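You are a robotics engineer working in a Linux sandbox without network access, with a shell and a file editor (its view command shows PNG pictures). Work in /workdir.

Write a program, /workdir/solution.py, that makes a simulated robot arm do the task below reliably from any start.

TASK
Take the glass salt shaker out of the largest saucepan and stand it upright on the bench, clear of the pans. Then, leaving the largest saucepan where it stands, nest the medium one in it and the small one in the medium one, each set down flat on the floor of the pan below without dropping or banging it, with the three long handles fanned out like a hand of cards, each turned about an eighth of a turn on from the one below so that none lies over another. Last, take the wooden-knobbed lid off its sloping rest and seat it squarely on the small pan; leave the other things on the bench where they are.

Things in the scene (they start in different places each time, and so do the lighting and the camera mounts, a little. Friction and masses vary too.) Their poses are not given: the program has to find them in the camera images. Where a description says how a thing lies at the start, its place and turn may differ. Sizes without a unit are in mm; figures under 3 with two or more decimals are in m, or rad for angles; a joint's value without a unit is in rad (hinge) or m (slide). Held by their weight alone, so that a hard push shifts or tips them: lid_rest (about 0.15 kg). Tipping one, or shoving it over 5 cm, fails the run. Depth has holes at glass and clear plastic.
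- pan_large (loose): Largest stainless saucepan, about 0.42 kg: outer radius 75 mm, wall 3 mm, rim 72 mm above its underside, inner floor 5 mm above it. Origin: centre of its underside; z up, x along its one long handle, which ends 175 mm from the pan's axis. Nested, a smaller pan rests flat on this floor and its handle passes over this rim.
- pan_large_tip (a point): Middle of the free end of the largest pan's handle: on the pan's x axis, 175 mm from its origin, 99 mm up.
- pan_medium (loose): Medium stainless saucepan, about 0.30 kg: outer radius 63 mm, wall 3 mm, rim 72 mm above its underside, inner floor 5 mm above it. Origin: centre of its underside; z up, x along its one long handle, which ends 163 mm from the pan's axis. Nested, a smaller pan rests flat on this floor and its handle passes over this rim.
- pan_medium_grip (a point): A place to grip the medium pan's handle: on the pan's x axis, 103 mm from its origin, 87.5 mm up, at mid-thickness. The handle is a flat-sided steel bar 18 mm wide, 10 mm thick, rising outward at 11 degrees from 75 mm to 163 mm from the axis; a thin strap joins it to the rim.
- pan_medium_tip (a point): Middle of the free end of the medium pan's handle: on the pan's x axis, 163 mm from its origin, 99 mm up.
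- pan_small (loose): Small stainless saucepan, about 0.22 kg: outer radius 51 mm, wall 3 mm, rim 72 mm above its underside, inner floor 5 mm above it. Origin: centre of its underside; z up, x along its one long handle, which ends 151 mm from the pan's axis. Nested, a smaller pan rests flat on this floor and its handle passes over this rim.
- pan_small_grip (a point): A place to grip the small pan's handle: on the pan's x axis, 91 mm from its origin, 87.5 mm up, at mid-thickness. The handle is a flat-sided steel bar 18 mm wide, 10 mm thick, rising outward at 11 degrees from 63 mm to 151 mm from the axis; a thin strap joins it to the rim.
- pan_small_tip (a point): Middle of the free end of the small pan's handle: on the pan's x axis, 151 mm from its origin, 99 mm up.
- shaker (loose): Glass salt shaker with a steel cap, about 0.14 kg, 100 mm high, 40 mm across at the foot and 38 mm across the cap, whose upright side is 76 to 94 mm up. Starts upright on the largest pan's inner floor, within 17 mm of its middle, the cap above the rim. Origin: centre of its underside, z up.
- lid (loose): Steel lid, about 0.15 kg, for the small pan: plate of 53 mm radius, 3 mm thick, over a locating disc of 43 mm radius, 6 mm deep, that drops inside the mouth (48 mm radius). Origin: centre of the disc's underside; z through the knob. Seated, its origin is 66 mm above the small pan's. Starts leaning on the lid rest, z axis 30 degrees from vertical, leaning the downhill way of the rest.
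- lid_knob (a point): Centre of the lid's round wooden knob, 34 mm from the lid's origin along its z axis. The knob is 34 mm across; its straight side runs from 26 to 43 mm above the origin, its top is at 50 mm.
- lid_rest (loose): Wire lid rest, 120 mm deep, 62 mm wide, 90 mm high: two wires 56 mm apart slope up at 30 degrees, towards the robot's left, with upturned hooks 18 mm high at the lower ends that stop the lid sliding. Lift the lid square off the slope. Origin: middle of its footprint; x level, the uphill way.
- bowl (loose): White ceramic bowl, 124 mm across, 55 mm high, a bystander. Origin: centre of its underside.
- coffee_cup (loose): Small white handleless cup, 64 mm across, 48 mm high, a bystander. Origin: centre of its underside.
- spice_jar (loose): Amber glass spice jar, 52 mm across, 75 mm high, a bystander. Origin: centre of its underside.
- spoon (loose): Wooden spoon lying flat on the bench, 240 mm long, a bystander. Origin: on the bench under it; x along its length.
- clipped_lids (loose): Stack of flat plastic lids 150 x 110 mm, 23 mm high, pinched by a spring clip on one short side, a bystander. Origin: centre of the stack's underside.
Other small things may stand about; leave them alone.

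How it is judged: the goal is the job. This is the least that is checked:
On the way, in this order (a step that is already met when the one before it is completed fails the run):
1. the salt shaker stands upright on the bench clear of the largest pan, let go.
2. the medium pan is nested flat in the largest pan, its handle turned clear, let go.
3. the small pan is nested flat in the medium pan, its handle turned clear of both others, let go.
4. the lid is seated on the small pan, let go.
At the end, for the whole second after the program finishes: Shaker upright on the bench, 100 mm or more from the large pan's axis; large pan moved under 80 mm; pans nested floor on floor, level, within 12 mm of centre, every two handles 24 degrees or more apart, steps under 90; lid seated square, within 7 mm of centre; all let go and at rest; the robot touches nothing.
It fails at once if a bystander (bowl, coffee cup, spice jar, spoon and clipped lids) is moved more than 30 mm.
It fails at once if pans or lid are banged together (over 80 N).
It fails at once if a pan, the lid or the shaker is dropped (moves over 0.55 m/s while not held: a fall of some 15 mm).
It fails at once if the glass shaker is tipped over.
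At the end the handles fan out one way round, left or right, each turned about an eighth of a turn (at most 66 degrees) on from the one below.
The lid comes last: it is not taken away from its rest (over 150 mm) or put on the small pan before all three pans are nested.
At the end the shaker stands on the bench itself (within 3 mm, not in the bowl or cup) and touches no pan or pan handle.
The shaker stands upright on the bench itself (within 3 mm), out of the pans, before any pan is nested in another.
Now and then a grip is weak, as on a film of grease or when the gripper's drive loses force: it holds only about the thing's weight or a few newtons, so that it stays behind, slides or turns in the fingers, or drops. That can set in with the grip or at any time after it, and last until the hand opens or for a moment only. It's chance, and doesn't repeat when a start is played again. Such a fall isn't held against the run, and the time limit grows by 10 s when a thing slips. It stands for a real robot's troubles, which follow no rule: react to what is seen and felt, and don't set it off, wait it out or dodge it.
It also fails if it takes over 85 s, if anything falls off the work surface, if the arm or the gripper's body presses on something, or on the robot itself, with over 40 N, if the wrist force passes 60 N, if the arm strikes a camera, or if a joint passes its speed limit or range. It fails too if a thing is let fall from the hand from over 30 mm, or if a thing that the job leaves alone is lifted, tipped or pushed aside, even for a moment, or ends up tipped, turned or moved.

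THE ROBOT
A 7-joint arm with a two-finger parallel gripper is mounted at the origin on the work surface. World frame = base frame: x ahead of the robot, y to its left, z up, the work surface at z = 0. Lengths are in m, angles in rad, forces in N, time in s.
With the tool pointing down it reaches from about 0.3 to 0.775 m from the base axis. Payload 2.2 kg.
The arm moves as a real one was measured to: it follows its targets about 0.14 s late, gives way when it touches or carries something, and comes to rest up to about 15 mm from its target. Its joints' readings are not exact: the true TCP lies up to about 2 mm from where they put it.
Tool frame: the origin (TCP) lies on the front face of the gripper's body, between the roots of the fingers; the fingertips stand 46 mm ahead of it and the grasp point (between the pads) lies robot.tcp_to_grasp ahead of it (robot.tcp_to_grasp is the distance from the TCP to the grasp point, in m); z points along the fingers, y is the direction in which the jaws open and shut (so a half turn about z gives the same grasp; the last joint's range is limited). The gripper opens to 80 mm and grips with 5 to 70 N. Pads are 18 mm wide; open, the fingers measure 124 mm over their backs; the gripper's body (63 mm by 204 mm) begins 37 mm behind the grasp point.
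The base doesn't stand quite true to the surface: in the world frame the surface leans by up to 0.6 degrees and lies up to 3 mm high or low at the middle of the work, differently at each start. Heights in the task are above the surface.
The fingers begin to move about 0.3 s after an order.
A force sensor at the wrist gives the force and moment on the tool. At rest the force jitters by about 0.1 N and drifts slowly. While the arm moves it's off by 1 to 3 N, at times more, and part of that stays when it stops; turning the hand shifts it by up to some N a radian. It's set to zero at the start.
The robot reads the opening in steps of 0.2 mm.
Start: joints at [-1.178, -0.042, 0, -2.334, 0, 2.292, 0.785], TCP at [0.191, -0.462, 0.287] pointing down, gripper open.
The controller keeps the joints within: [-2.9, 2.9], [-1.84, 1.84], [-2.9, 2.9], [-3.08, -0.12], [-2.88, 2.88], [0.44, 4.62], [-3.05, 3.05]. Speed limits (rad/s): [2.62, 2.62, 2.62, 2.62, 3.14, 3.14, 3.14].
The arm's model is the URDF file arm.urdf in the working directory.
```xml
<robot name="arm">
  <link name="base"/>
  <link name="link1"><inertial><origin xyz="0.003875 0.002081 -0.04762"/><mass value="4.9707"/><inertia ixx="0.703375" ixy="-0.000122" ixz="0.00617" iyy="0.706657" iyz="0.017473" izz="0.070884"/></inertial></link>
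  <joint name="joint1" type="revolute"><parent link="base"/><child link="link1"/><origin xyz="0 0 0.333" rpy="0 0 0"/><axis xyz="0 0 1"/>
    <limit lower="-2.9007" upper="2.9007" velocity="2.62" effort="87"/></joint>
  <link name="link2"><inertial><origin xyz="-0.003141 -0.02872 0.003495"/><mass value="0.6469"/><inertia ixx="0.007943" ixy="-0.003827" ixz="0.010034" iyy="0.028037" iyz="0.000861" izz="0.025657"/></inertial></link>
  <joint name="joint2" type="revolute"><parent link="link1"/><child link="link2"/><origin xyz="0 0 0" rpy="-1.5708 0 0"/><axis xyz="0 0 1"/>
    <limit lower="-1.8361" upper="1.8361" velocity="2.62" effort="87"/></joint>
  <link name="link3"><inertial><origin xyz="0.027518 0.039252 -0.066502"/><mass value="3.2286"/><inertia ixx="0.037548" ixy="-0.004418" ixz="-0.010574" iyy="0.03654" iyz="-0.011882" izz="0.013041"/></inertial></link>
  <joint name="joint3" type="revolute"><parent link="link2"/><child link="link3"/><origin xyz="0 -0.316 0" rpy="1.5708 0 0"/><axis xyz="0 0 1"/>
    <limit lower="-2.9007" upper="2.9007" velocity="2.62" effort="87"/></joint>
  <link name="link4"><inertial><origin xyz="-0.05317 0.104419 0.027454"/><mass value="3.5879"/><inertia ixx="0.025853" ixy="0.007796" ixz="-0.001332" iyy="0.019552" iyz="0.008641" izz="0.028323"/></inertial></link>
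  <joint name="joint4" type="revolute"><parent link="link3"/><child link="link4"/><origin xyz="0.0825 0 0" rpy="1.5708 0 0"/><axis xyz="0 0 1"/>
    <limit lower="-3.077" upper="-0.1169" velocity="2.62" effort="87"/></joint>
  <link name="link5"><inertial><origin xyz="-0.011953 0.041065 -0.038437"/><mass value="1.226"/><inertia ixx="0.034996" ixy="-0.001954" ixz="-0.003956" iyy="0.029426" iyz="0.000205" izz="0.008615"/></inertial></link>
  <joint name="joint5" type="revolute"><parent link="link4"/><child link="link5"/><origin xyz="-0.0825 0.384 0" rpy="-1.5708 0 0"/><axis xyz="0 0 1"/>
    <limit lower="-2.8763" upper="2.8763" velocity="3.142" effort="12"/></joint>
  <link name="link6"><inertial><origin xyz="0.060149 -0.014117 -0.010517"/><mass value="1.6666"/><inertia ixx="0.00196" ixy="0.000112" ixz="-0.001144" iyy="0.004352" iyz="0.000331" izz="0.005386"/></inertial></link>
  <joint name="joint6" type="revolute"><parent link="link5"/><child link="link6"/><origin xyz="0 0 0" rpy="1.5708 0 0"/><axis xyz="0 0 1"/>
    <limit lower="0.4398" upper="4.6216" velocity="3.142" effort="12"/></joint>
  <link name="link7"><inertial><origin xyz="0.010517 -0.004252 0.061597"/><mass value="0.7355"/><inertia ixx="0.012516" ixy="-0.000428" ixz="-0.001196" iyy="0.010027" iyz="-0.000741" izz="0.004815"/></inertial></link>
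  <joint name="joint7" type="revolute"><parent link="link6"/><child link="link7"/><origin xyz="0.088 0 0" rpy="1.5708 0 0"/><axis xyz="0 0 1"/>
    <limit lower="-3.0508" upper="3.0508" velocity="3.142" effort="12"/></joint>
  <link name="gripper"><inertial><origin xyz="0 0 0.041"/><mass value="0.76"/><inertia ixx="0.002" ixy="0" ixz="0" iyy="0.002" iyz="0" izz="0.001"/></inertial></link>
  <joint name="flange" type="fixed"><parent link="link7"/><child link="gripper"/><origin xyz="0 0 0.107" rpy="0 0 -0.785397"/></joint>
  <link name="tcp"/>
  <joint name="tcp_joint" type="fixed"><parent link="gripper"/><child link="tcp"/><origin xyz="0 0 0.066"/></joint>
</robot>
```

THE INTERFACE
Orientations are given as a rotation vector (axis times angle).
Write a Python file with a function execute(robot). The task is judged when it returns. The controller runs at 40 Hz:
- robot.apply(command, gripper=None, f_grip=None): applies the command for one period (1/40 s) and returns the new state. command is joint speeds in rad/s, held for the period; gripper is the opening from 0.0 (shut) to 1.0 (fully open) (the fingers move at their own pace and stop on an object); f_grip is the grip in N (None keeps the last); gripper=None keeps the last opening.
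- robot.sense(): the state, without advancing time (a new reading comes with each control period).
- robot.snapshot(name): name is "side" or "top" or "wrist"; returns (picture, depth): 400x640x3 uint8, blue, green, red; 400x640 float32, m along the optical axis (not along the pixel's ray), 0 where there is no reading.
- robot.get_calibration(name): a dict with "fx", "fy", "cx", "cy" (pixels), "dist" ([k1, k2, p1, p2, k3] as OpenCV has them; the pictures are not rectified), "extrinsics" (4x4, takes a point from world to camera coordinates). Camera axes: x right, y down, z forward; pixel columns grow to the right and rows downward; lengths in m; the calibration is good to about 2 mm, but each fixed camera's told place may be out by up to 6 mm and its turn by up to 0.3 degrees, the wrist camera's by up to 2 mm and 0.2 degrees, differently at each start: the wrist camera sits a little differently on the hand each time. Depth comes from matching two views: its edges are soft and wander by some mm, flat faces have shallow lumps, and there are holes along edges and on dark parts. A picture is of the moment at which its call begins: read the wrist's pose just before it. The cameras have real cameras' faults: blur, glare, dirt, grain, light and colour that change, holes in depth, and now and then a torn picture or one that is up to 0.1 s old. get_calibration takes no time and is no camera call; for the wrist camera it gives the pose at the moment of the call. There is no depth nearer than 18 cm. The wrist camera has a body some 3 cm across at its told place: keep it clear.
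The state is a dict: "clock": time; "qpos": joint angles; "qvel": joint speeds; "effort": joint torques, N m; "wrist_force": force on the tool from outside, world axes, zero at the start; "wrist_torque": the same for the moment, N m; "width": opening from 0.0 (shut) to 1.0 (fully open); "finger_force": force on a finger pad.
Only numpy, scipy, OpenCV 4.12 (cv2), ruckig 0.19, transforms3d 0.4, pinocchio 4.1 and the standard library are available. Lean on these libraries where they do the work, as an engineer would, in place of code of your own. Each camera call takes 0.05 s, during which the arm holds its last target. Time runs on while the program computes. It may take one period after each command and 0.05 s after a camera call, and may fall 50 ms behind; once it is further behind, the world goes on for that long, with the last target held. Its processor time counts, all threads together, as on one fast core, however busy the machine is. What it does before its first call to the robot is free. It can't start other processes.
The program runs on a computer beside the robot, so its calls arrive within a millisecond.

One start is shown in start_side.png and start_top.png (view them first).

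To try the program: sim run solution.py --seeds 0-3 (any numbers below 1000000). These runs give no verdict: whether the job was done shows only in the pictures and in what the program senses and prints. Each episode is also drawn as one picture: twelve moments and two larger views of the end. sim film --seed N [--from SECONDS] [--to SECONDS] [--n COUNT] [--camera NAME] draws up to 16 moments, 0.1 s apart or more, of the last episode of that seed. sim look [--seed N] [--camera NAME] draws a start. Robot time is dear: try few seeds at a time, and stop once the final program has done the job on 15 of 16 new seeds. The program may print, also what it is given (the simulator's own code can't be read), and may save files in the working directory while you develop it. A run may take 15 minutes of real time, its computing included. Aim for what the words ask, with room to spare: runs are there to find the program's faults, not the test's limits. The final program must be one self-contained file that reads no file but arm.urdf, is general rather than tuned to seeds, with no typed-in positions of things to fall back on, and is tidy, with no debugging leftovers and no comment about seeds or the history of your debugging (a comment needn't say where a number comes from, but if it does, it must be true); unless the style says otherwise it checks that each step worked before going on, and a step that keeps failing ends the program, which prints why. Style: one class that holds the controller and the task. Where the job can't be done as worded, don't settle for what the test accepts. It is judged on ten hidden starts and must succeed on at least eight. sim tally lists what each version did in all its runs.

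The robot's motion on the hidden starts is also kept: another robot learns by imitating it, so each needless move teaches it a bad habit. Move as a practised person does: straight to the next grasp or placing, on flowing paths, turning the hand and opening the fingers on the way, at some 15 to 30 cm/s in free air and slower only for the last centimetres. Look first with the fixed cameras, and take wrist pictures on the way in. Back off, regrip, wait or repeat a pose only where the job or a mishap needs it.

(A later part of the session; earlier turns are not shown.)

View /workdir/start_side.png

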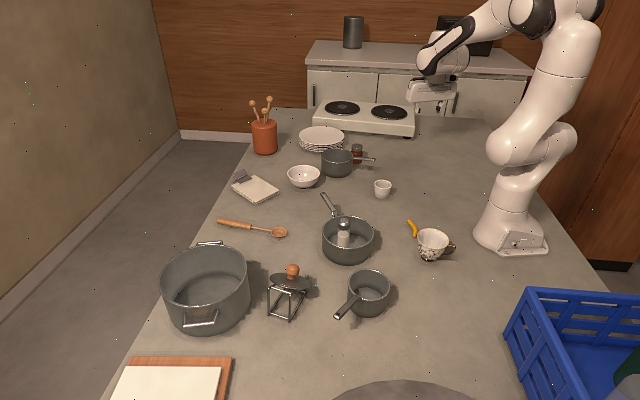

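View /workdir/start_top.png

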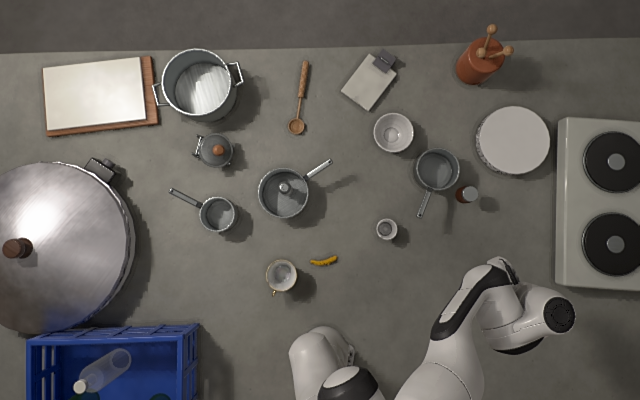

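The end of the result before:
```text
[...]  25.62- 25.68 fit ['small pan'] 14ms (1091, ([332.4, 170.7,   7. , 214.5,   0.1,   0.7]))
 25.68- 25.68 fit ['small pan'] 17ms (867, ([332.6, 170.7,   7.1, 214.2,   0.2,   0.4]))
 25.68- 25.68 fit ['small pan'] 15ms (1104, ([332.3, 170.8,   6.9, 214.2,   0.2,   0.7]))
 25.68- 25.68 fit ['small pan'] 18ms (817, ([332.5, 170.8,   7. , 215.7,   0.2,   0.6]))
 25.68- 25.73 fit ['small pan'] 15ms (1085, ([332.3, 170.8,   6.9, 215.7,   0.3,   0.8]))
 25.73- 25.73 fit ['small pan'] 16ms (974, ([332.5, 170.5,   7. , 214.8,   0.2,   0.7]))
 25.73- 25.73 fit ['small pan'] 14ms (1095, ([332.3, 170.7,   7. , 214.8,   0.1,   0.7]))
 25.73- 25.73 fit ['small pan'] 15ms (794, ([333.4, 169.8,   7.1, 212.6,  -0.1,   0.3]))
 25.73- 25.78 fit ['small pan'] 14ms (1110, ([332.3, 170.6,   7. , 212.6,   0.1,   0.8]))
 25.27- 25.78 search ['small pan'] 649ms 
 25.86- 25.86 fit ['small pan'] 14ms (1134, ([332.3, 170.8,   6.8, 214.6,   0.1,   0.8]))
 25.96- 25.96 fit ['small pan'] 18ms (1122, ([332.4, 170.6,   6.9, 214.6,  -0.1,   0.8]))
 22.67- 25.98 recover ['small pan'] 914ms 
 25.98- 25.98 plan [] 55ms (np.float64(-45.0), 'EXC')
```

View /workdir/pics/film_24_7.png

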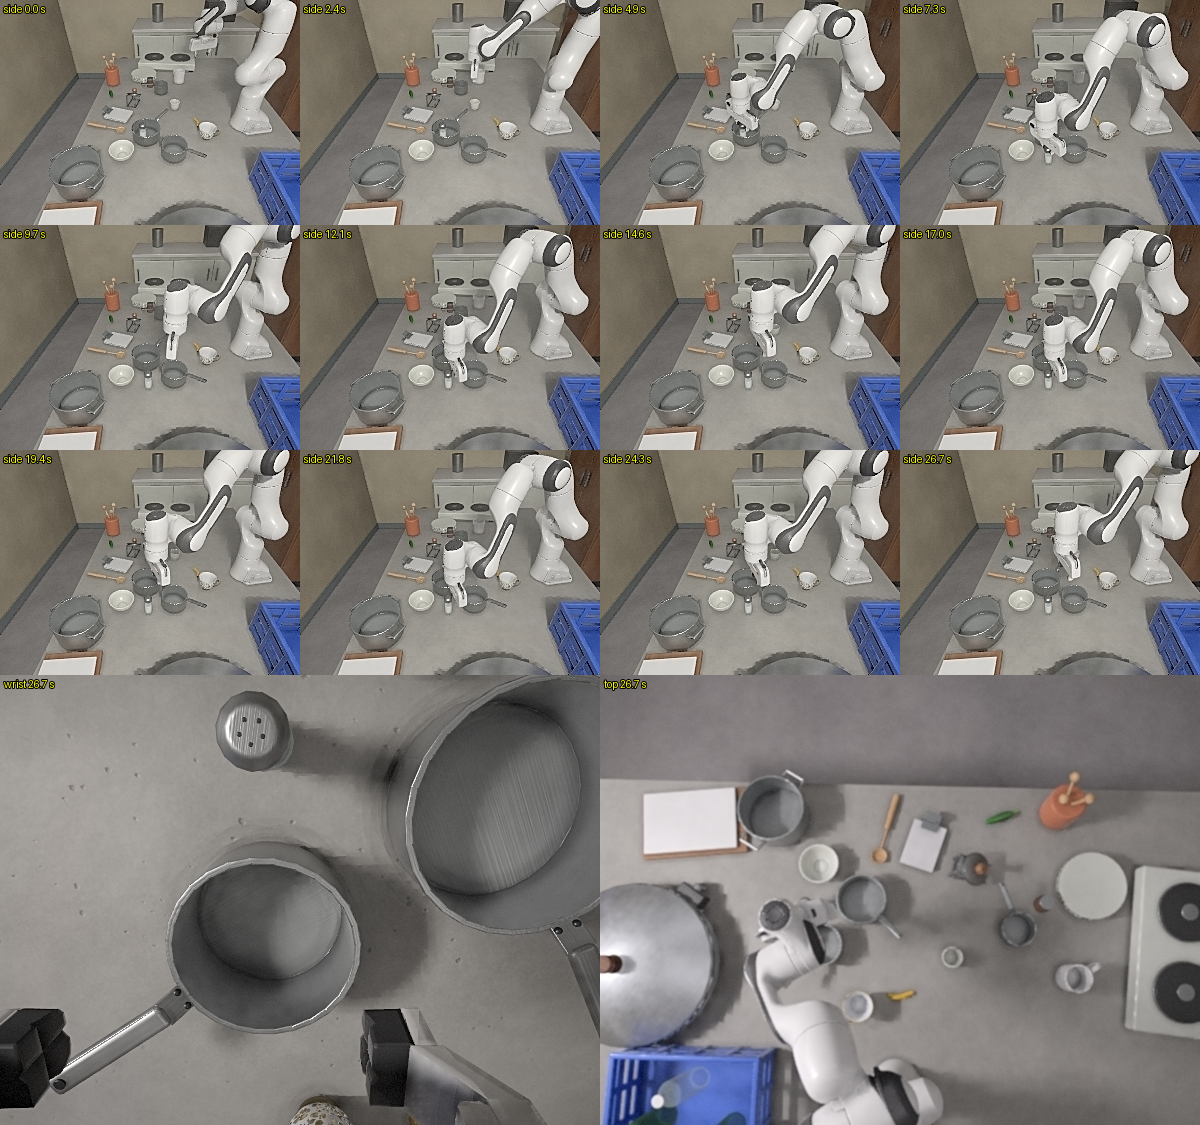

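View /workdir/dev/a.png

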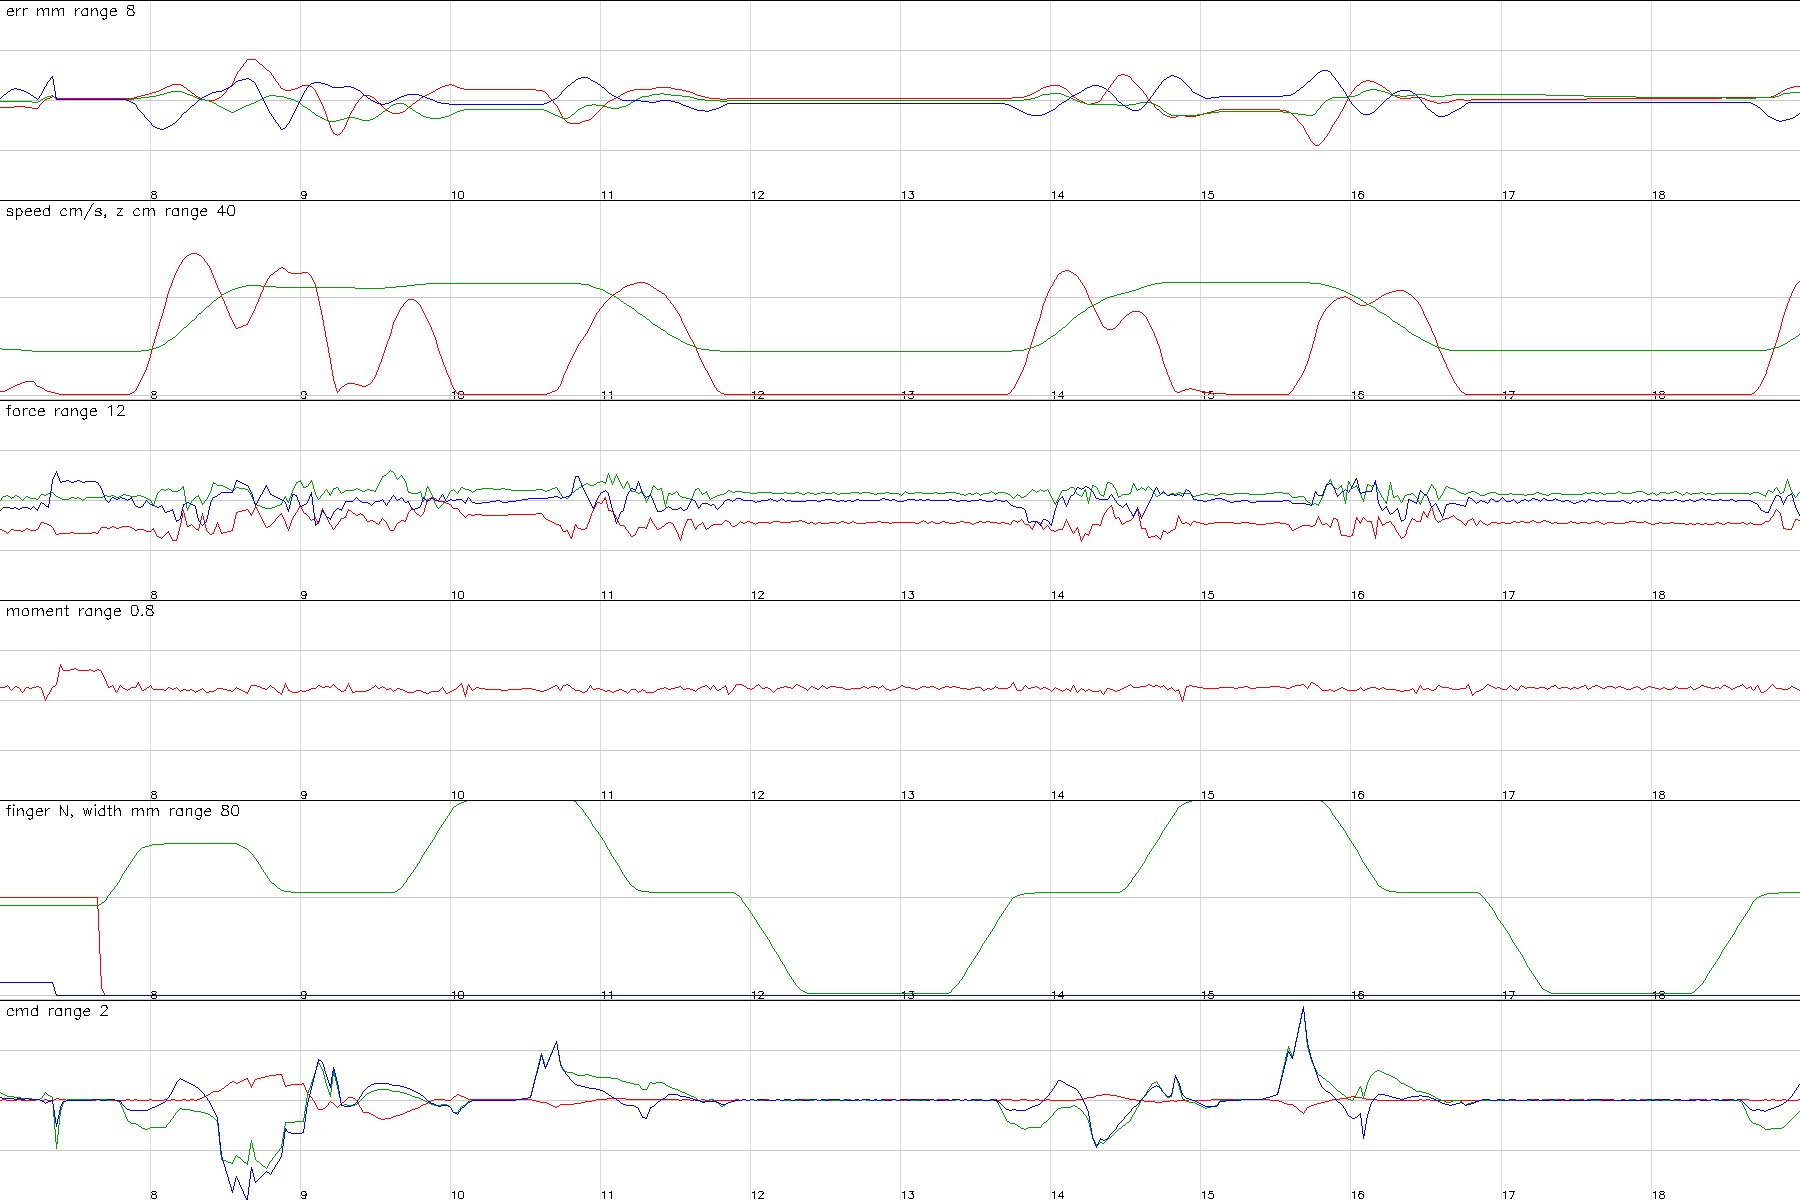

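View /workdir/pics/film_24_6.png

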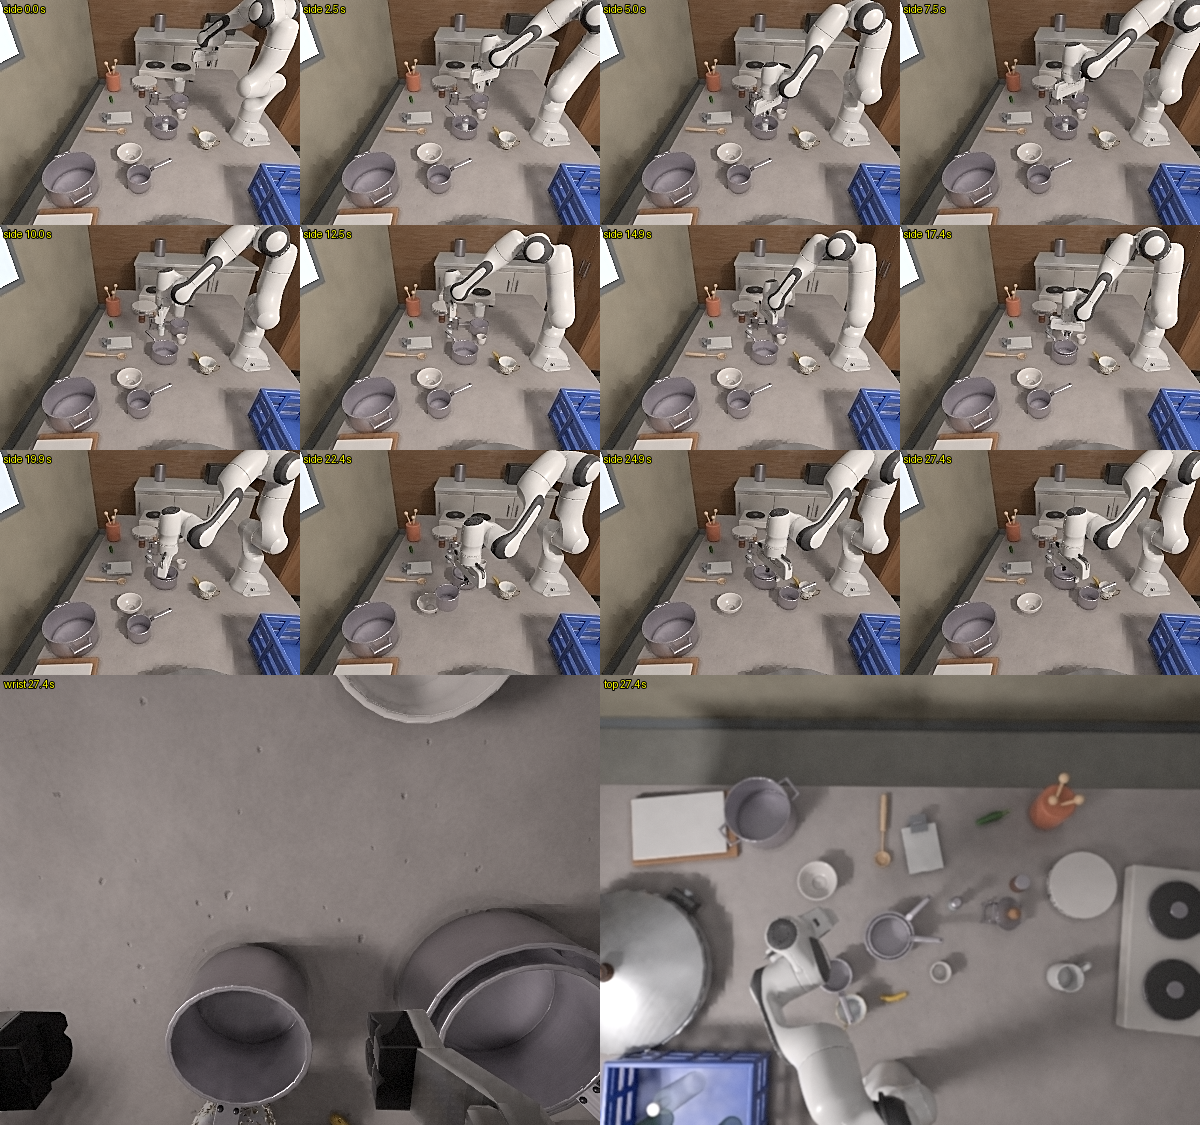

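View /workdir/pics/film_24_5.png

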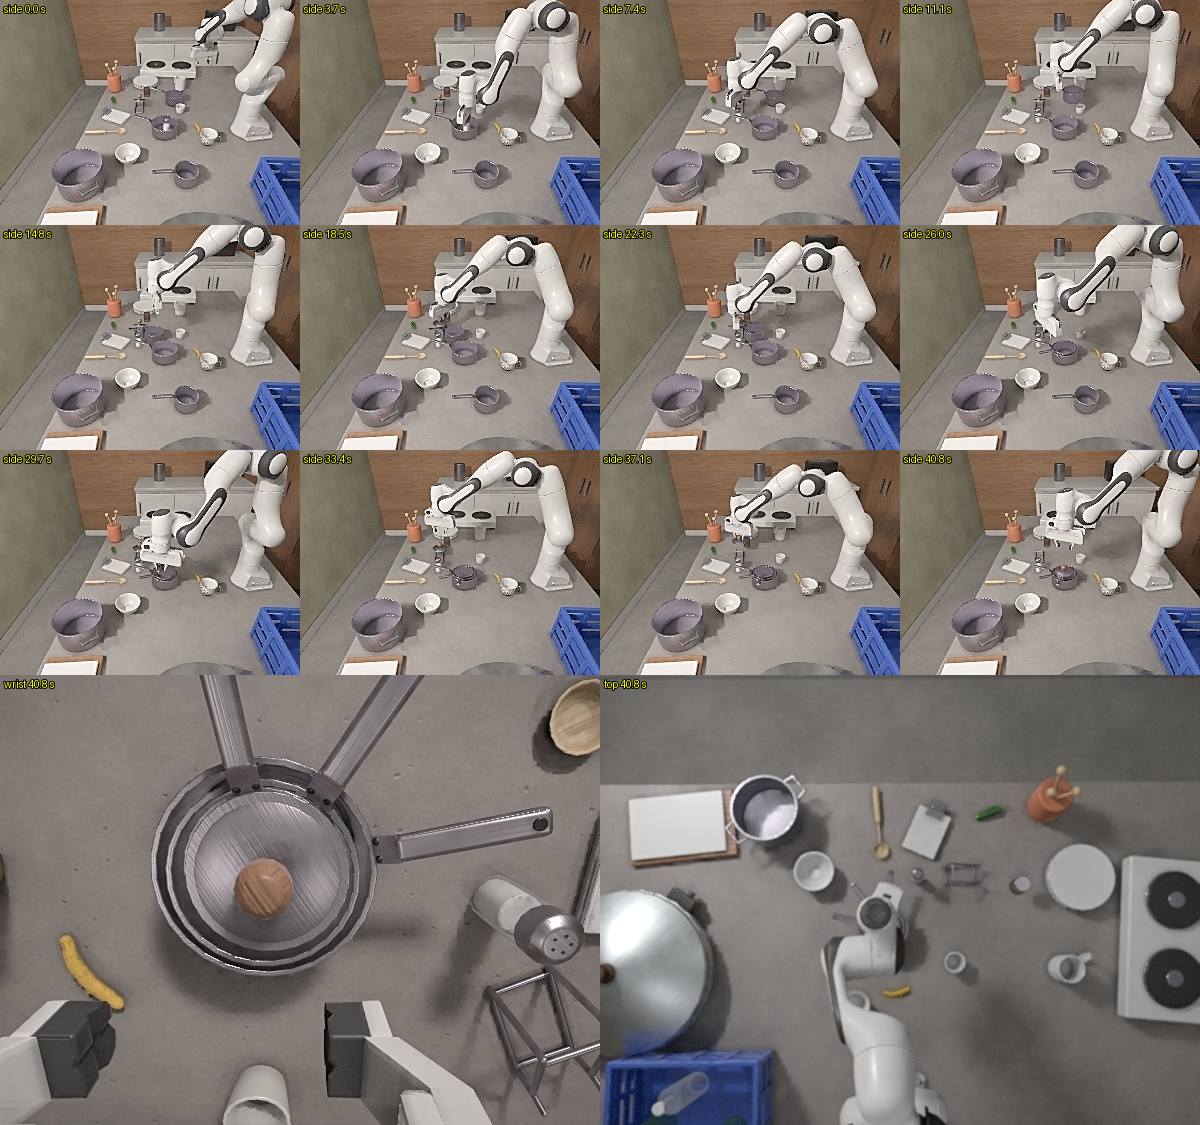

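```bash
cd /workdir; sed -n 1,560p solution.py
```

```bash
cd /workdir; sed -n '561,$p' solution.py
```

```bash
cd /workdir; python3 dev/plot.py 10 21 25; grep -v " fit " ev/r10.txt;  grep -v " fit " ev/r11.txt
```

View /workdir/dev/a.png

```text
"""Take the shaker out of the large saucepan, nest the three pans with fanned handles, seat the lid.

A pose, of the hand or of a thing, is the vector (x, y, z, yaw, tilt about x, tilt about y) in
world axes. The hand's pose is that of its grasp point; with no tilt its fingers point down.
"""
from collections import deque, namedtuple
from dataclasses import dataclass
from itertools import product

import cv2
import numpy as np
import pinocchio as pin
import ruckig
from scipy import ndimage
from scipy.spatial import cKDTree

DT = 1 / 40
UP = np.array([0, 0, 1.0, 0, 0, 0])

# The arm's servo, as identified from its joint torques: springs and dampers at the joints and
# at the flange, working against dry friction.
JOINT_STIFFNESS = np.diag([40.0, 30, 50, 25, 35, 25, 10])
JOINT_DAMPING = np.diag([4.0, 6, 5, 5, 3, 2, 1])
FLANGE_STIFFNESS = np.diag([400.0] * 3 + [15.0] * 3)
FLANGE_DAMPING = np.diag([37.0] * 3 + [2.0] * 3)
FRICTION = np.array([0.7, 1.3, 0.6, 0.8, 0.4, 0.45, 0.35])
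SERVO_DELAY = 0.04
HAND_MOMENT = 0.15  # N m read at the wrist for each m/s^2 that the hand is swung sideways

# Motion: (speed, acceleration) of the grasp point.
TRAVEL, DESCENT, CAREFUL, CREEP = (0.28, 0.9), (0.22, 0.6), (0.16, 0.5), (0.02, 0.3)
TURN_SPEED, TURN_ACCELERATION, JOINT_SPEED = 1.8, 4.5, 1.0
VIEW_RISE = 0.125  # hand this far above a grip: the wrist camera has depth on the thing

# The things.
RIM, FLOOR, LID_SEAT = 0.072, 0.005, 0.066
HANDLE_SLOPE = np.tan(np.radians(11))
SWING = np.radians(35)  # a pan swings down this far before its handle meets the gripper
LID_LEAN = np.radians(30)
MAX_OPENING = 0.080
FINGER_ROOM = 0.024  # the fingers open this much wider than what they go round
LEVEL = np.radians(2)  # a smaller tilt counts as none
FANS = np.radians([45, -45, 37, -37, 53, -53])  # turn from each handle to the next, best first

# The map of the bench: its near right corner, its cell size and its number of cells.
MAP_CORNER, CELL, MAP_SHAPE = np.array([0.16, -0.60]), 0.004, (180, 300)

PRESS = 12  # N: the most that a thing is pushed down with
MAX_TRIES = 4


# How the hand sits on a thing: the point gripped (in the thing's frame), the hand's yaw from the
# thing's, and how much less than the thing the hand leans towards the thing's x axis.
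Hold = namedtuple("Hold", "point yaw upright")


class Mishap(Exception):
    """A step went wrong and may be tried again."""

    def __init__(self, thing, what):
        super().__init__(f"the {thing.name} {what}")
        self.thing = thing


class Failure(Exception):
    """The job can't go on."""


@dataclass(eq=False)
class Thing:
    """A known shape, how it is held, and where it is believed to be."""
    name: str
    points: np.ndarray    # on its surface, in its own frame
    normals: np.ndarray
    outline: np.ndarray   # fewer points, for judging clearance
    radius: float
    mass: float
    grips: list           # places to grip in its own frame, the best first
    width: float          # across the grip
    force: float
    has_handle: bool = False
    pose: np.ndarray = None


class PanNester:
    """The arm's controller, its perception and the task."""

    def __init__(self, robot):
        self.robot = robot
        self.model = pin.buildModelFromUrdf("arm.urdf")
        self.data = self.model.createData()
        self.tcp = self.model.getFrameId("tcp")
        self.flange = self.model.getFrameId("gripper")

        self.large = self.make_pan("large pan", 0.075, 0.42)
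        self.medium = self.make_pan("medium pan", 0.063, 0.30)
        self.small = self.make_pan("small pan", 0.051, 0.22)
        self.shaker = self.make_round(
            "shaker", [(0, .100), (.012, .100), (.017, .098), (.019, .094), (.019, .076),
                       (.020, 0), (0, 0)], mass=0.14, grip_height=0.085, width=0.038, force=40)
        self.lid = self.make_round(
            "lid", [(0, .050), (.009, .0495), (.014, .047), (.017, .043), (.017, .026),
                    (.009, .015), (.033, .0125), (.053, .009), (.053, .006), (.043, .006),
                    (.043, 0), (0, 0)], mass=0.15, grip_height=0.034, width=0.034, force=40)
        self.things = [self.large, self.medium, self.small, self.shaker, self.lid]
        self.below = {self.medium: self.large, self.small: self.medium, self.lid: self.small}

        self.state = robot.sense()
        self.reach = robot.tcp_to_grasp
        self.rays = {name: self.pixel_rays(name, step) for name, step in (("top", 1), ("wrist", 3))}
        self.target = self.state["qpos"].copy()   # the servo's target: the sum of all commands
        self.wanted = self.target.copy()          # where the joints should be
        self.trim = np.zeros(7)                   # integral action, as joint torques
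        self.offset = np.zeros(7)                 # how far the target is set off from `wanted`
        self.rest = self.hand_pose(self.target[0])
        self.legs = []
        self.opening, self.grip_force = MAX_OPENING, 40
        self.held = self.hold = self.picked_at = None
        self.load = 0.0
        self.lifts = deque([0.0], maxlen=12)      # recent upward forces on the hand
        self.moments = deque([0.0], maxlen=12)    # recent moments about the jaws' axis
        self.empty_moment = 0.0

        self.bench = self.clutter = self.busy = self.large_from_above = None
        self.fan = None
        self.aligned = False
        self.tries = dict.fromkeys(self.things, 0)

    # ------------------------------------------------------------------ geometry

    @staticmethod
    def wrap(angle):
        return (angle + np.pi) % (2 * np.pi) - np.pi

    @staticmethod
    def rotation(pose):
        return pin.exp3(np.array([pose[4], pose[5], 0.0])) @ pin.rpy.rpyToMatrix(0, 0, pose[3])

    @classmethod
    def to_world(cls, pose, points):
        return points @ cls.rotation(pose).T + pose[:3]

    @classmethod
    def to_local(cls, pose, points):
        return (points - pose[:3]) @ cls.rotation(pose)

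    @classmethod
    def pose_from(cls, position, rotation, yaw_near):
        """The pose vector of a position and a rotation matrix, with its yaw near `yaw_near`."""
        axis = np.array([-rotation[1, 2], rotation[0, 2], 0.0])
        sine = np.linalg.norm(axis)
        tilt = axis * np.arctan2(sine, rotation[2, 2]) / max(sine, 1e-9)
        level = pin.exp3(-tilt) @ rotation
        yaw = yaw_near + cls.wrap(np.arctan2(level[1, 0], level[0, 0]) - yaw_near)
        return np.array([*position, yaw, tilt[0], tilt[1]])

    @staticmethod
    def revolve(profile, step):
        """Points and outward normals of an (r, z) outline, given from the top of the axis down."""
        rings = []
        for a, b in zip(np.array(profile[:-1]), np.array(profile[1:])):
            length = np.linalg.norm(b - a)
            outward, upward = (a[1] - b[1]) / length, (b[0] - a[0]) / length
            count = int(np.ceil(length / step))
            for r, z in a + np.outer((np.arange(count) + 0.5) / count, b - a):
                turn = np.linspace(0, 2 * np.pi, int(2 * np.pi * r / step) + 3, endpoint=False)
                c, s, one = np.cos(turn), np.sin(turn), np.ones_like(turn)
                rings.append(np.c_[r * c, r * s, z * one, outward * c, outward * s, upward * one])
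        return np.vstack(rings)

    @staticmethod
    def handle_point(radius, out):
        """The middle of a pan's handle, `out` beyond its wall."""
        return np.array([radius + out, 0, 0.0875 + (out - 0.040) * HANDLE_SLOPE])

    @classmethod
    def make_pan(cls, name, radius, mass):
        inner = radius - 0.003
        profile = [(0, FLOOR), (inner, FLOOR), (inner, RIM), (radius, RIM), (radius, 0), (0, 0)]
        section = [(0, y, .005, -HANDLE_SLOPE, 0, 1) for y in (-.006, -.002, .002, .006)]
        section += [(0, .009 * s, z, 0, s, 0) for s in (-1, 1) for z in (-.004, 0, .004)]
        bar = np.vstack([np.array(section) + np.r_[cls.handle_point(radius, out), 0, 0, 0]
                         for out in np.linspace(0.012, 0.100, 23)])
        bar[:, 3:] /= np.linalg.norm(bar[:, 3:], axis=1, keepdims=True)
        surface = np.vstack([cls.revolve(profile, 0.004), bar])
        hull = cls.revolve([(inner, RIM), (radius, RIM), (radius, 0), (inner, 0)], 0.015)
        grips = [cls.handle_point(radius, out) for out in (0.034, 0.048)]
        return Thing(name, surface[:, :3], surface[:, 3:], np.vstack([hull, bar[::3]])[:, :3],
                     radius, mass, grips, width=0.018, force=70, has_handle=True)

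    @classmethod
    def make_round(cls, name, profile, mass, grip_height, width, force):
        surface = cls.revolve(profile, 0.003)
        return Thing(name, surface[:, :3], surface[:, 3:], cls.revolve(profile, 0.012)[:, :3],
                     max(r for r, _ in profile), mass, [np.array([0, 0, grip_height])], width, force)

    @staticmethod
    def hand_outline(opening):
        """Points on the fingers, the gripper's body, the camera and the wrist."""
        def block(*spans):
            return list(product(*(np.linspace(a, b, int(abs(b - a) / 0.016) + 2) for a, b in spans)))
        points = block((-.032, .032), (-.102, .102), (.037, .037))
        points += block((-.032, .032), (-.102, .102), (.09, .09))
        points += block((.05, .086), (-.04, -.006), (.065, .065))
        points += block((-.05, .05), (-.05, .05), (.15, .15))
        for side in (-1, 1):
            points += block((-.009, .009), (side * opening / 2, side * (opening / 2 + .018)),
                            (-.009, .020))
        return np.array(points)

    @staticmethod
    def lean(heading, angle):
        """The tilt that leans the z axis by `angle` towards `heading`."""
        return angle * np.array([-np.sin(heading), np.cos(heading)])

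    def hand_for(self, pose, hold):
        """The pose of the hand that holds a thing at `pose`."""
        return np.r_[self.to_world(pose, hold.point), pose[3] + hold.yaw,
                     pose[4:] - self.lean(pose[3], hold.upright)]

    def thing_in(self, hand, hold):
        """The pose of the thing in a hand: the inverse of hand_for."""
        yaw = hand[3] - hold.yaw
        pose = np.r_[hand[:3], yaw, hand[4:] + self.lean(yaw, hold.upright)]
        pose[:3] = self.to_world(pose, -hold.point)
        return pose

    # ------------------------------------------------------------------ arm control

    def kinematics(self, q):
        """Position and rotation of the hand (z up, against the fingers) at joint angles q."""
        pin.framesForwardKinematics(self.model, self.data, q)
        tcp = self.data.oMf[self.tcp]
        return tcp.translation + self.reach * tcp.rotation[:, 2], tcp.rotation * [1, -1, -1]

    def hand_pose(self, yaw_near=None):
        """The measured pose of the hand."""
        yaw_near = self.planned()[3] if yaw_near is None else yaw_near
        return self.pose_from(*self.kinematics(self.state["qpos"]), yaw_near)

    def jacobian(self, q, frame):
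        return pin.computeFrameJacobian(self.model, self.data, q, frame, pin.LOCAL_WORLD_ALIGNED)

    def joints_for(self, pose, q, steps=3):
        """Inverse kinematics from the guess q, with the elbow's swivel (joint 3) left alone."""
        goal = self.rotation(pose)
        for _ in range(steps):
            position, rotation = self.kinematics(q)
            error = np.r_[pose[:3] - position + self.reach * (goal - rotation)[:, 2],
                          pin.log3(goal @ rotation.T)]
            J = self.jacobian(q, self.tcp) * [1, 1, 0, 1, 1, 1, 1]
            q = q + J.T @ np.linalg.solve(J @ J.T + 1e-4 * np.eye(6), error)
        return q

    def joints_at(self, pose):
        bearing = np.arctan2(pose[1], pose[0])
        guess = np.array([bearing, 0.3, 0, -2.0, 0, 2.3, bearing + np.pi / 4 - pose[3]])
        return self.joints_for(pose, guess, steps=6)

    def stretch(self, pose):
        """How hard the arm must stretch for a pose: 0 if at ease, infinite if out of reach."""
        q = self.joints_at(pose)
        if (np.linalg.norm(self.kinematics(q)[0] - pose[:3]) > 0.001 or q[3] > -0.75
                or np.any(q < self.model.lowerPositionLimit + 0.15)
                or np.any(q > self.model.upperPositionLimit - 0.15)):
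            return np.inf
        return max(q[3] + 1.3, 0.0)

    def reachable(self, pose):
        return self.stretch(pose) < np.inf

    def timing(self, start, end, pace):
        """A jerk-limited profile from 0 to 1 for the straight move from start to end."""
        change = end - start
        length = max(np.linalg.norm(change[:3]), 1e-4)
        turn = max(abs(change[3]), 2 * np.linalg.norm(change[4:]), 1e-4)
        joints = [self.joints_at(start + share * change) for share in np.linspace(0, 1, 6)]
        swing = max(5 * np.abs(np.diff(joints, axis=0))[:, :6].max(), 1e-4)
        return self.profile(min(pace[0] / length, TURN_SPEED / turn, JOINT_SPEED / swing),
                            min(pace[1] / length, TURN_ACCELERATION / turn))

    @staticmethod
    def profile(speed, acceleration, initial_speed=0.0):
        request, profile = ruckig.InputParameter(1), ruckig.Trajectory(1)
        request.current_position, request.target_position = [0.0], [1.0]
        request.current_velocity, request.max_velocity = [initial_speed], [speed]
        request.max_acceleration, request.max_jerk = [acceleration], [6 * acceleration]
        ruckig.Ruckig(1).calculate(request, profile)
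        return profile

    def go(self, pose, pace=TRAVEL):
        """Start a leg to `pose`. Legs add up, so overlapping ones round the corner."""
        start = self.destination()
        self.legs.append((None, self.timing(start, pose, pace), pose - start))

    def destination(self):
        return self.rest + sum(change for _, _, change in self.legs)

    def planned(self, ahead=0.0):
        """Where the legs put the hand, `ahead` seconds from now."""
        pose = self.rest.copy()
        for start, profile, change in self.legs:
            if start is not None:
                time = min(max(self.state["clock"] + ahead - start, 0.0), profile.duration)
                pose += change * profile.at_time(time)[0][0]
        return pose

    def to_go(self):
        return np.linalg.norm((self.destination() - self.planned())[:3])

    def time_left(self):
        now = self.state["clock"]
        return max([profile.duration + (SERVO_DELAY if start is None else start - now)
                    for start, profile, _ in self.legs], default=0.0)

    def halt(self):
        """Drop the remaining legs and stay where the hand is."""
        self.rest, self.legs = self.hand_pose(), []

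    def brake(self):
        """Drop the remaining legs and come smoothly to a stop."""
        here = self.planned()
        velocity = (self.planned(0.01) - here) / 0.01
        self.rest = here
        self.legs = [(self.state["clock"], self.profile(8.0, 100.0, 8.0), velocity / 8.0)]
        self.until(lambda: not self.legs)

    def tick(self, lead=0.0):
        """One control period: set the servo's target so that the hand keeps to its plan.
        `lead` sets the target that many seconds further on."""
        self.state = self.robot.sense()
        now, q, speed = self.state["clock"], self.state["qpos"], self.state["qvel"]
        legs, self.legs = self.legs, []
        for start, profile, change in legs:
            start = now + SERVO_DELAY if start is None else start
            if now > start + profile.duration:
                self.rest = self.rest + change
            else:
                self.legs.append((start, profile, change))

        self.wanted = self.joints_for(self.planned(), self.wanted)
        soon = self.joints_for(self.planned(SERVO_DELAY), self.wanted, 2)
        later = self.joints_for(self.planned(2 * SERVO_DELAY), soon, 2)
        velocity = (later - self.wanted) / (2 * SERVO_DELAY)
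        acceleration = (later - 2 * soon + self.wanted) / SERVO_DELAY ** 2
        error = self.wanted - q

        J = self.jacobian(q, self.flange)
        stiffness = JOINT_STIFFNESS + J.T @ FLANGE_STIFFNESS @ J
        damping = JOINT_DAMPING + J.T @ FLANGE_DAMPING @ J
        weight = 9.81 * self.held.mass if self.held else 0.0
        self.load += 0.2 * (weight - self.load)
        self.trim = np.clip(self.trim + 3 * DT * stiffness @ error, -2 * FRICTION, 2 * FRICTION)
        torque = (damping @ (velocity + 0.7 * ((soon - self.wanted) / SERVO_DELAY - speed))
                  + pin.crba(self.model, self.data, q) @ acceleration
                  + FRICTION * np.tanh((velocity + 3 * error) / 0.02)
                  + J[2] * self.load + self.trim)
        self.offset += 0.7 * (np.linalg.solve(stiffness, torque) + 1.5 * error - self.offset)

        limit = 0.8 * self.model.velocityLimit
        command = np.clip((soon + lead * velocity + self.offset - self.target) / DT, -limit, limit)
        self.target = self.target + command * DT
        self.state = self.robot.apply(command, self.opening / MAX_OPENING, self.grip_force)

        axes = self.kinematics(q)[1].T
        swing = axes[0] @ J[:3] @ (self.state["qvel"] - speed) / DT
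        self.moments.append(axes[1] @ self.state["wrist_torque"]
                            - (HAND_MOMENT + 0.016 * self.load) * swing)
        self.lifts.append(self.state["wrist_force"][2])

    def until(self, done, watch=None, timeout=10.0):
        """Keep moving until done(), calling watch() each period; returns whether it came in time."""
        deadline = self.state["clock"] + timeout
        while not done():
            if self.state["clock"] > deadline:
                return False
            self.tick()
            if watch:
                watch()
        return True

    # ------------------------------------------------------------------ perception

    def pixel_rays(self, camera, step):
        lens = self.robot.get_calibration(camera)
        matrix = np.array([[lens["fx"], 0, lens["cx"]], [0, lens["fy"], lens["cy"]], [0, 0, 1]])
        pixels = np.dstack(np.meshgrid(np.arange(0.0, 640, step), np.arange(0.0, 400, step)))
        rays = cv2.undistortPoints(pixels.reshape(-1, 1, 2), matrix, lens["dist"])
        return np.dstack([rays.reshape(pixels.shape), np.ones(pixels.shape[:2])])

    def camera_pose(self, camera):
        return np.linalg.inv(self.robot.get_calibration(camera)["extrinsics"])

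    def above_bench(self, points):
        return points[..., 2] - points[..., :2] @ self.bench[:2] - self.bench[2]

    @staticmethod
    def cells_of(xy):
        cells = np.rint((xy - MAP_CORNER) / CELL).astype(int)
        return tuple(np.clip(cells[..., i], 0, MAP_SHAPE[i] - 1) for i in (0, 1))

    def height_map(self, points):
        """The greatest height over the bench in each cell, NaN where nothing was seen."""
        heights = np.full(MAP_SHAPE, -1.0)
        np.maximum.at(heights, self.cells_of(points[:, :2]), self.above_bench(points))
        heights[[0, -1]] = heights[:, [0, -1]] = -1.0
        heights = np.where(heights > -1, heights, ndimage.maximum_filter(heights, 3))
        return np.where(heights > -1, heights, np.nan)

    def top_view(self):
        """The top camera's points, less the arm, and their colours: the median of three shots."""
        camera = self.camera_pose("top")
        pictures, depths = zip(*(self.robot.snapshot("top") for _ in range(3)))
        depths = np.sort(depths, axis=0)
        depth = np.where(depths[1] > 0, depths[1], depths[2])
        points = (self.rays["top"] * depth[..., None]) @ camera[:3, :3].T + camera[:3, 3]
        arm = cv2.dilate(np.uint8((points[..., 2] > 0.23) & (depth > 0)), np.ones((9, 9)))
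        seen = (depth > 0) & (arm == 0)
        return points[seen], cv2.blur(pictures[-1], (3, 3))[seen].astype(float)

    def survey(self):
        """Find the bench, the things and the clutter from above."""
        points, colours = self.top_view()
        flat = points[(np.abs(points - [0.5, 0, 0]) < [0.3, 0.45, 0.025]).all(axis=1)][::7]
        for _ in range(4):
            self.bench = np.linalg.lstsq(np.c_[flat[:, :2], np.ones(len(flat))], flat[:, 2])[0]
            miss = self.above_bench(flat)
            flat = flat[np.abs(miss) < 2.5 * miss.std()]
        heights = self.height_map(points)
        for thing in self.things:
            score, thing.pose = self.detect(thing, heights)
            if score < 0.2:
                raise Mishap(thing, "can't be found")

        self.large_from_above = self.large.pose.copy()

        # What stands up and is neither a known thing nor the soft fringe of one is clutter.
        heights[self.footprints(self.things, grow=3)] = 0
        blobs = ndimage.label(~(heights < 0.015))[0]
        heights[(blobs > 0) & ~np.isin(blobs, blobs[~self.footprints(self.things, grow=7)])] = 0
        self.clutter = np.vstack([
            np.insert(np.argwhere(heights[::2, ::2] > z - 0.005) * 2 * CELL + MAP_CORNER, 2, z, axis=1)
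            for z in np.arange(0.025, 0.23, 0.01)])

        # Flat things hardly show in depth, but differ from the bench in hue.
        hue = colours / (colours.sum(axis=1, keepdims=True) + 30)
        hue -= hue.mean(axis=1, keepdims=True)
        tinted = np.linalg.norm(hue - np.median(hue, axis=0), axis=1) > 0.06
        self.busy = ~(heights < 0.015)
        self.busy[self.cells_of(points[tinted, :2])] = True
        self.busy |= self.footprint(self.lid, self.lid.pose)  # the rest is under it

    def footprint(self, thing, pose):
        """The map cells that a thing at `pose` covers."""
        mask = np.zeros(MAP_SHAPE, bool)
        mask[self.cells_of(self.to_world(pose, thing.points)[:, :2])] = True
        return mask

    def footprints(self, things, grow=1):
        masks = [self.footprint(thing, thing.pose) for thing in things]
        return ndimage.binary_dilation(np.any(masks, axis=0), iterations=grow)

    def detect(self, thing, heights):
        """The best match for a thing in a height map, as (score from 0 to 1, rough pose)."""
        def circle(radius, count=24):
            turn = np.linspace(0, 2 * np.pi, count, endpoint=False)
            return radius * np.c_[np.cos(turn), np.sin(turn)]

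        def share(places, offsets, expected):
            """For each place, the share of the offsets at about their expected heights."""
            seen = heights[self.cells_of(places[:, None] + offsets)]
            return np.mean((np.abs(seen - expected) < 0.012) + 0.5 * np.isnan(seen), axis=1)

        def places_where(mask):
            return np.argwhere(mask) * CELL + MAP_CORNER

        def pose_at(xy, height, yaw=0.0, tilt=(0.0, 0.0)):
            return np.array([*xy, self.bench @ [*xy, 1] + height, yaw, *tilt])

        matches = [(0.0, None)]
        if thing.has_handle:
            cells = np.hypot(*np.mgrid[-24:25, -24:25]) * CELL
            bands = [np.abs(cells - thing.radius - out) < 0.003 for out in (-0.001, -0.016, 0.014)]
            ridge = sum(weight * band / band.sum() for weight, band in zip((1, -.5, -.5), bands))
            ring = cv2.filter2D(np.clip(np.nan_to_num(heights, nan=0.03), 0, 0.06), -1, ridge) / 0.05
            for xy in places_where((ring == ndimage.maximum_filter(ring, 9)) & (ring > 0.3)):
                yaws = np.radians(np.arange(0, 360, 2))
                along = thing.radius + np.linspace(0.012, 0.092, 11)
                bars = xy + np.c_[np.cos(yaws), np.sin(yaws)][:, None] * along[:, None]
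                seen = heights[self.cells_of(bars)]
                handle = np.mean(((seen > 0.065) & (seen < 0.125)) + 0.5 * np.isnan(seen), axis=1)
                best = np.argmax(ndimage.gaussian_filter1d(handle, 2, mode="wrap"))
                matches.append((ring[self.cells_of(xy)] * handle[best], pose_at(xy, 0, yaws[best])))
        elif thing is self.shaker:
            places = places_where((heights > 0.08) & (heights < 0.125))
            places = places[np.linalg.norm(places - self.large.pose[:2], axis=1) < 0.045]
            if len(places) >= 10:
                matches.append((1.0, pose_at(np.median(places, axis=0), FLOOR)))
        else:
            places = places_where((heights > 0.09) & (heights < 0.135))
            crown = ndimage.median_filter(np.nan_to_num(heights), 3)[self.cells_of(places)]
            plate = np.insert(np.vstack([circle(0.030, 12), circle(0.044)]), 2, 0.011, axis=1)
            knob = np.insert(circle(0.008, 6), 2, 0.049, axis=1)
            for downhill in np.radians(np.arange(-130, -49, 10)) if len(places) else []:
                leaning = np.r_[0, 0, 0, downhill, self.lean(downhill, LID_LEAN)]
                centre = self.to_world(leaning, knob).mean(axis=0)
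                top, ring = (self.to_world(leaning, part) - centre for part in (knob, plate))
                ring = ring[np.linalg.norm(ring[:, :2], axis=1) > 0.023]
                score = np.prod([share(places, part[:, :2], crown[:, None] + part[:, 2])
                                 for part in (top, ring)], axis=0)
                best = score.argmax()
                matches.append((score[best], pose_at(places[best] - centre[:2],
                                                     crown[best] - centre[2], downhill, leaning[4:])))
        return max(matches, key=lambda match: match[0])

    def wrist_view(self):
        """The wrist camera's pose, its depth picture and the points in it."""
        self.tick(lead=DT)  # the target stands still during the call
        camera = self.camera_pose("wrist")
        depth = self.robot.snapshot("wrist")[1]
        coarse = depth[::3, ::3]
        points = self.rays["wrist"][coarse > 0] * coarse[coarse > 0, None]
        return camera, depth, points @ camera[:3, :3].T + camera[:3, 3]

    def project(self, camera, points):
        """Wrist pixels (column, row) and depths of points, and which of them can have a reading."""
        lens = self.robot.get_calibration("wrist")
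        seen = (points - camera[:3, 3]) @ camera[:3, :3]
        plane = seen[:, :2] / np.maximum(seen[:, 2:], 0.01)
        plane *= 1 + lens["dist"][0] * np.minimum(np.sum(plane ** 2, axis=1, keepdims=True), 2)
        pixels = np.rint(plane * [lens["fx"], lens["fy"]] + [lens["cx"], lens["cy"]]).astype(int)
        inside = (pixels >= 0).all(axis=1) & (pixels < [640, 400]).all(axis=1)
        return pixels, seen[:, 2], inside & (seen[:, 2] > 0.183)

    def fit(self, thing, pose, view):
        """Refine a thing's pose on a wrist view (point-to-plane ICP).
        Returns (support, pose); the support is 0 if the thing isn't there."""
        camera, depth, points = view
        size = np.linalg.norm(thing.points, axis=1).max()
        points = points[np.linalg.norm(points - pose[:3], axis=1) < size + 0.02]
        points = points[self.above_bench(points) > 0.003]
        sight = self.to_local(pose, camera[:3, 3]) - thing.points
        facing = np.sum(sight * thing.normals, axis=1) / np.linalg.norm(sight, axis=1)
        surface, normals = thing.points[facing > 0], thing.normals[facing > 0]
        tree = cKDTree(surface, balanced_tree=False)
        points = points[::len(points) // 2500 + 1]
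        gap = tree.query(self.to_local(pose, points), distance_upper_bound=0.025)[0]
        for other in self.things:
            if other is not thing and np.linalg.norm(other.pose[:2] - pose[:2]) < 0.03:
                rival = cKDTree(self.to_world(other.pose, other.points), balanced_tree=False)
                gap[rival.query(points, distance_upper_bound=0.006)[0] < gap - 0.002] = np.inf
        sample = points[np.isfinite(gap)]
        sample = sample[::len(sample) // 900 + 1]

        # The yaw, and the tilt of the shaker's cap, hardly show in the surface: hold them.
        steady = np.diag([0.01] * 3 + [1e3 if thing is self.shaker else 1e-3] * 2 + [1e3])
        position, rotation = pose[:3].copy(), self.rotation(pose)
        for gate in np.repeat([0.025, 0.015, 0.009, 0.005], 4):
            local = (sample - position) @ rotation
            gap, nearest = tree.query(local, distance_upper_bound=gate)
```

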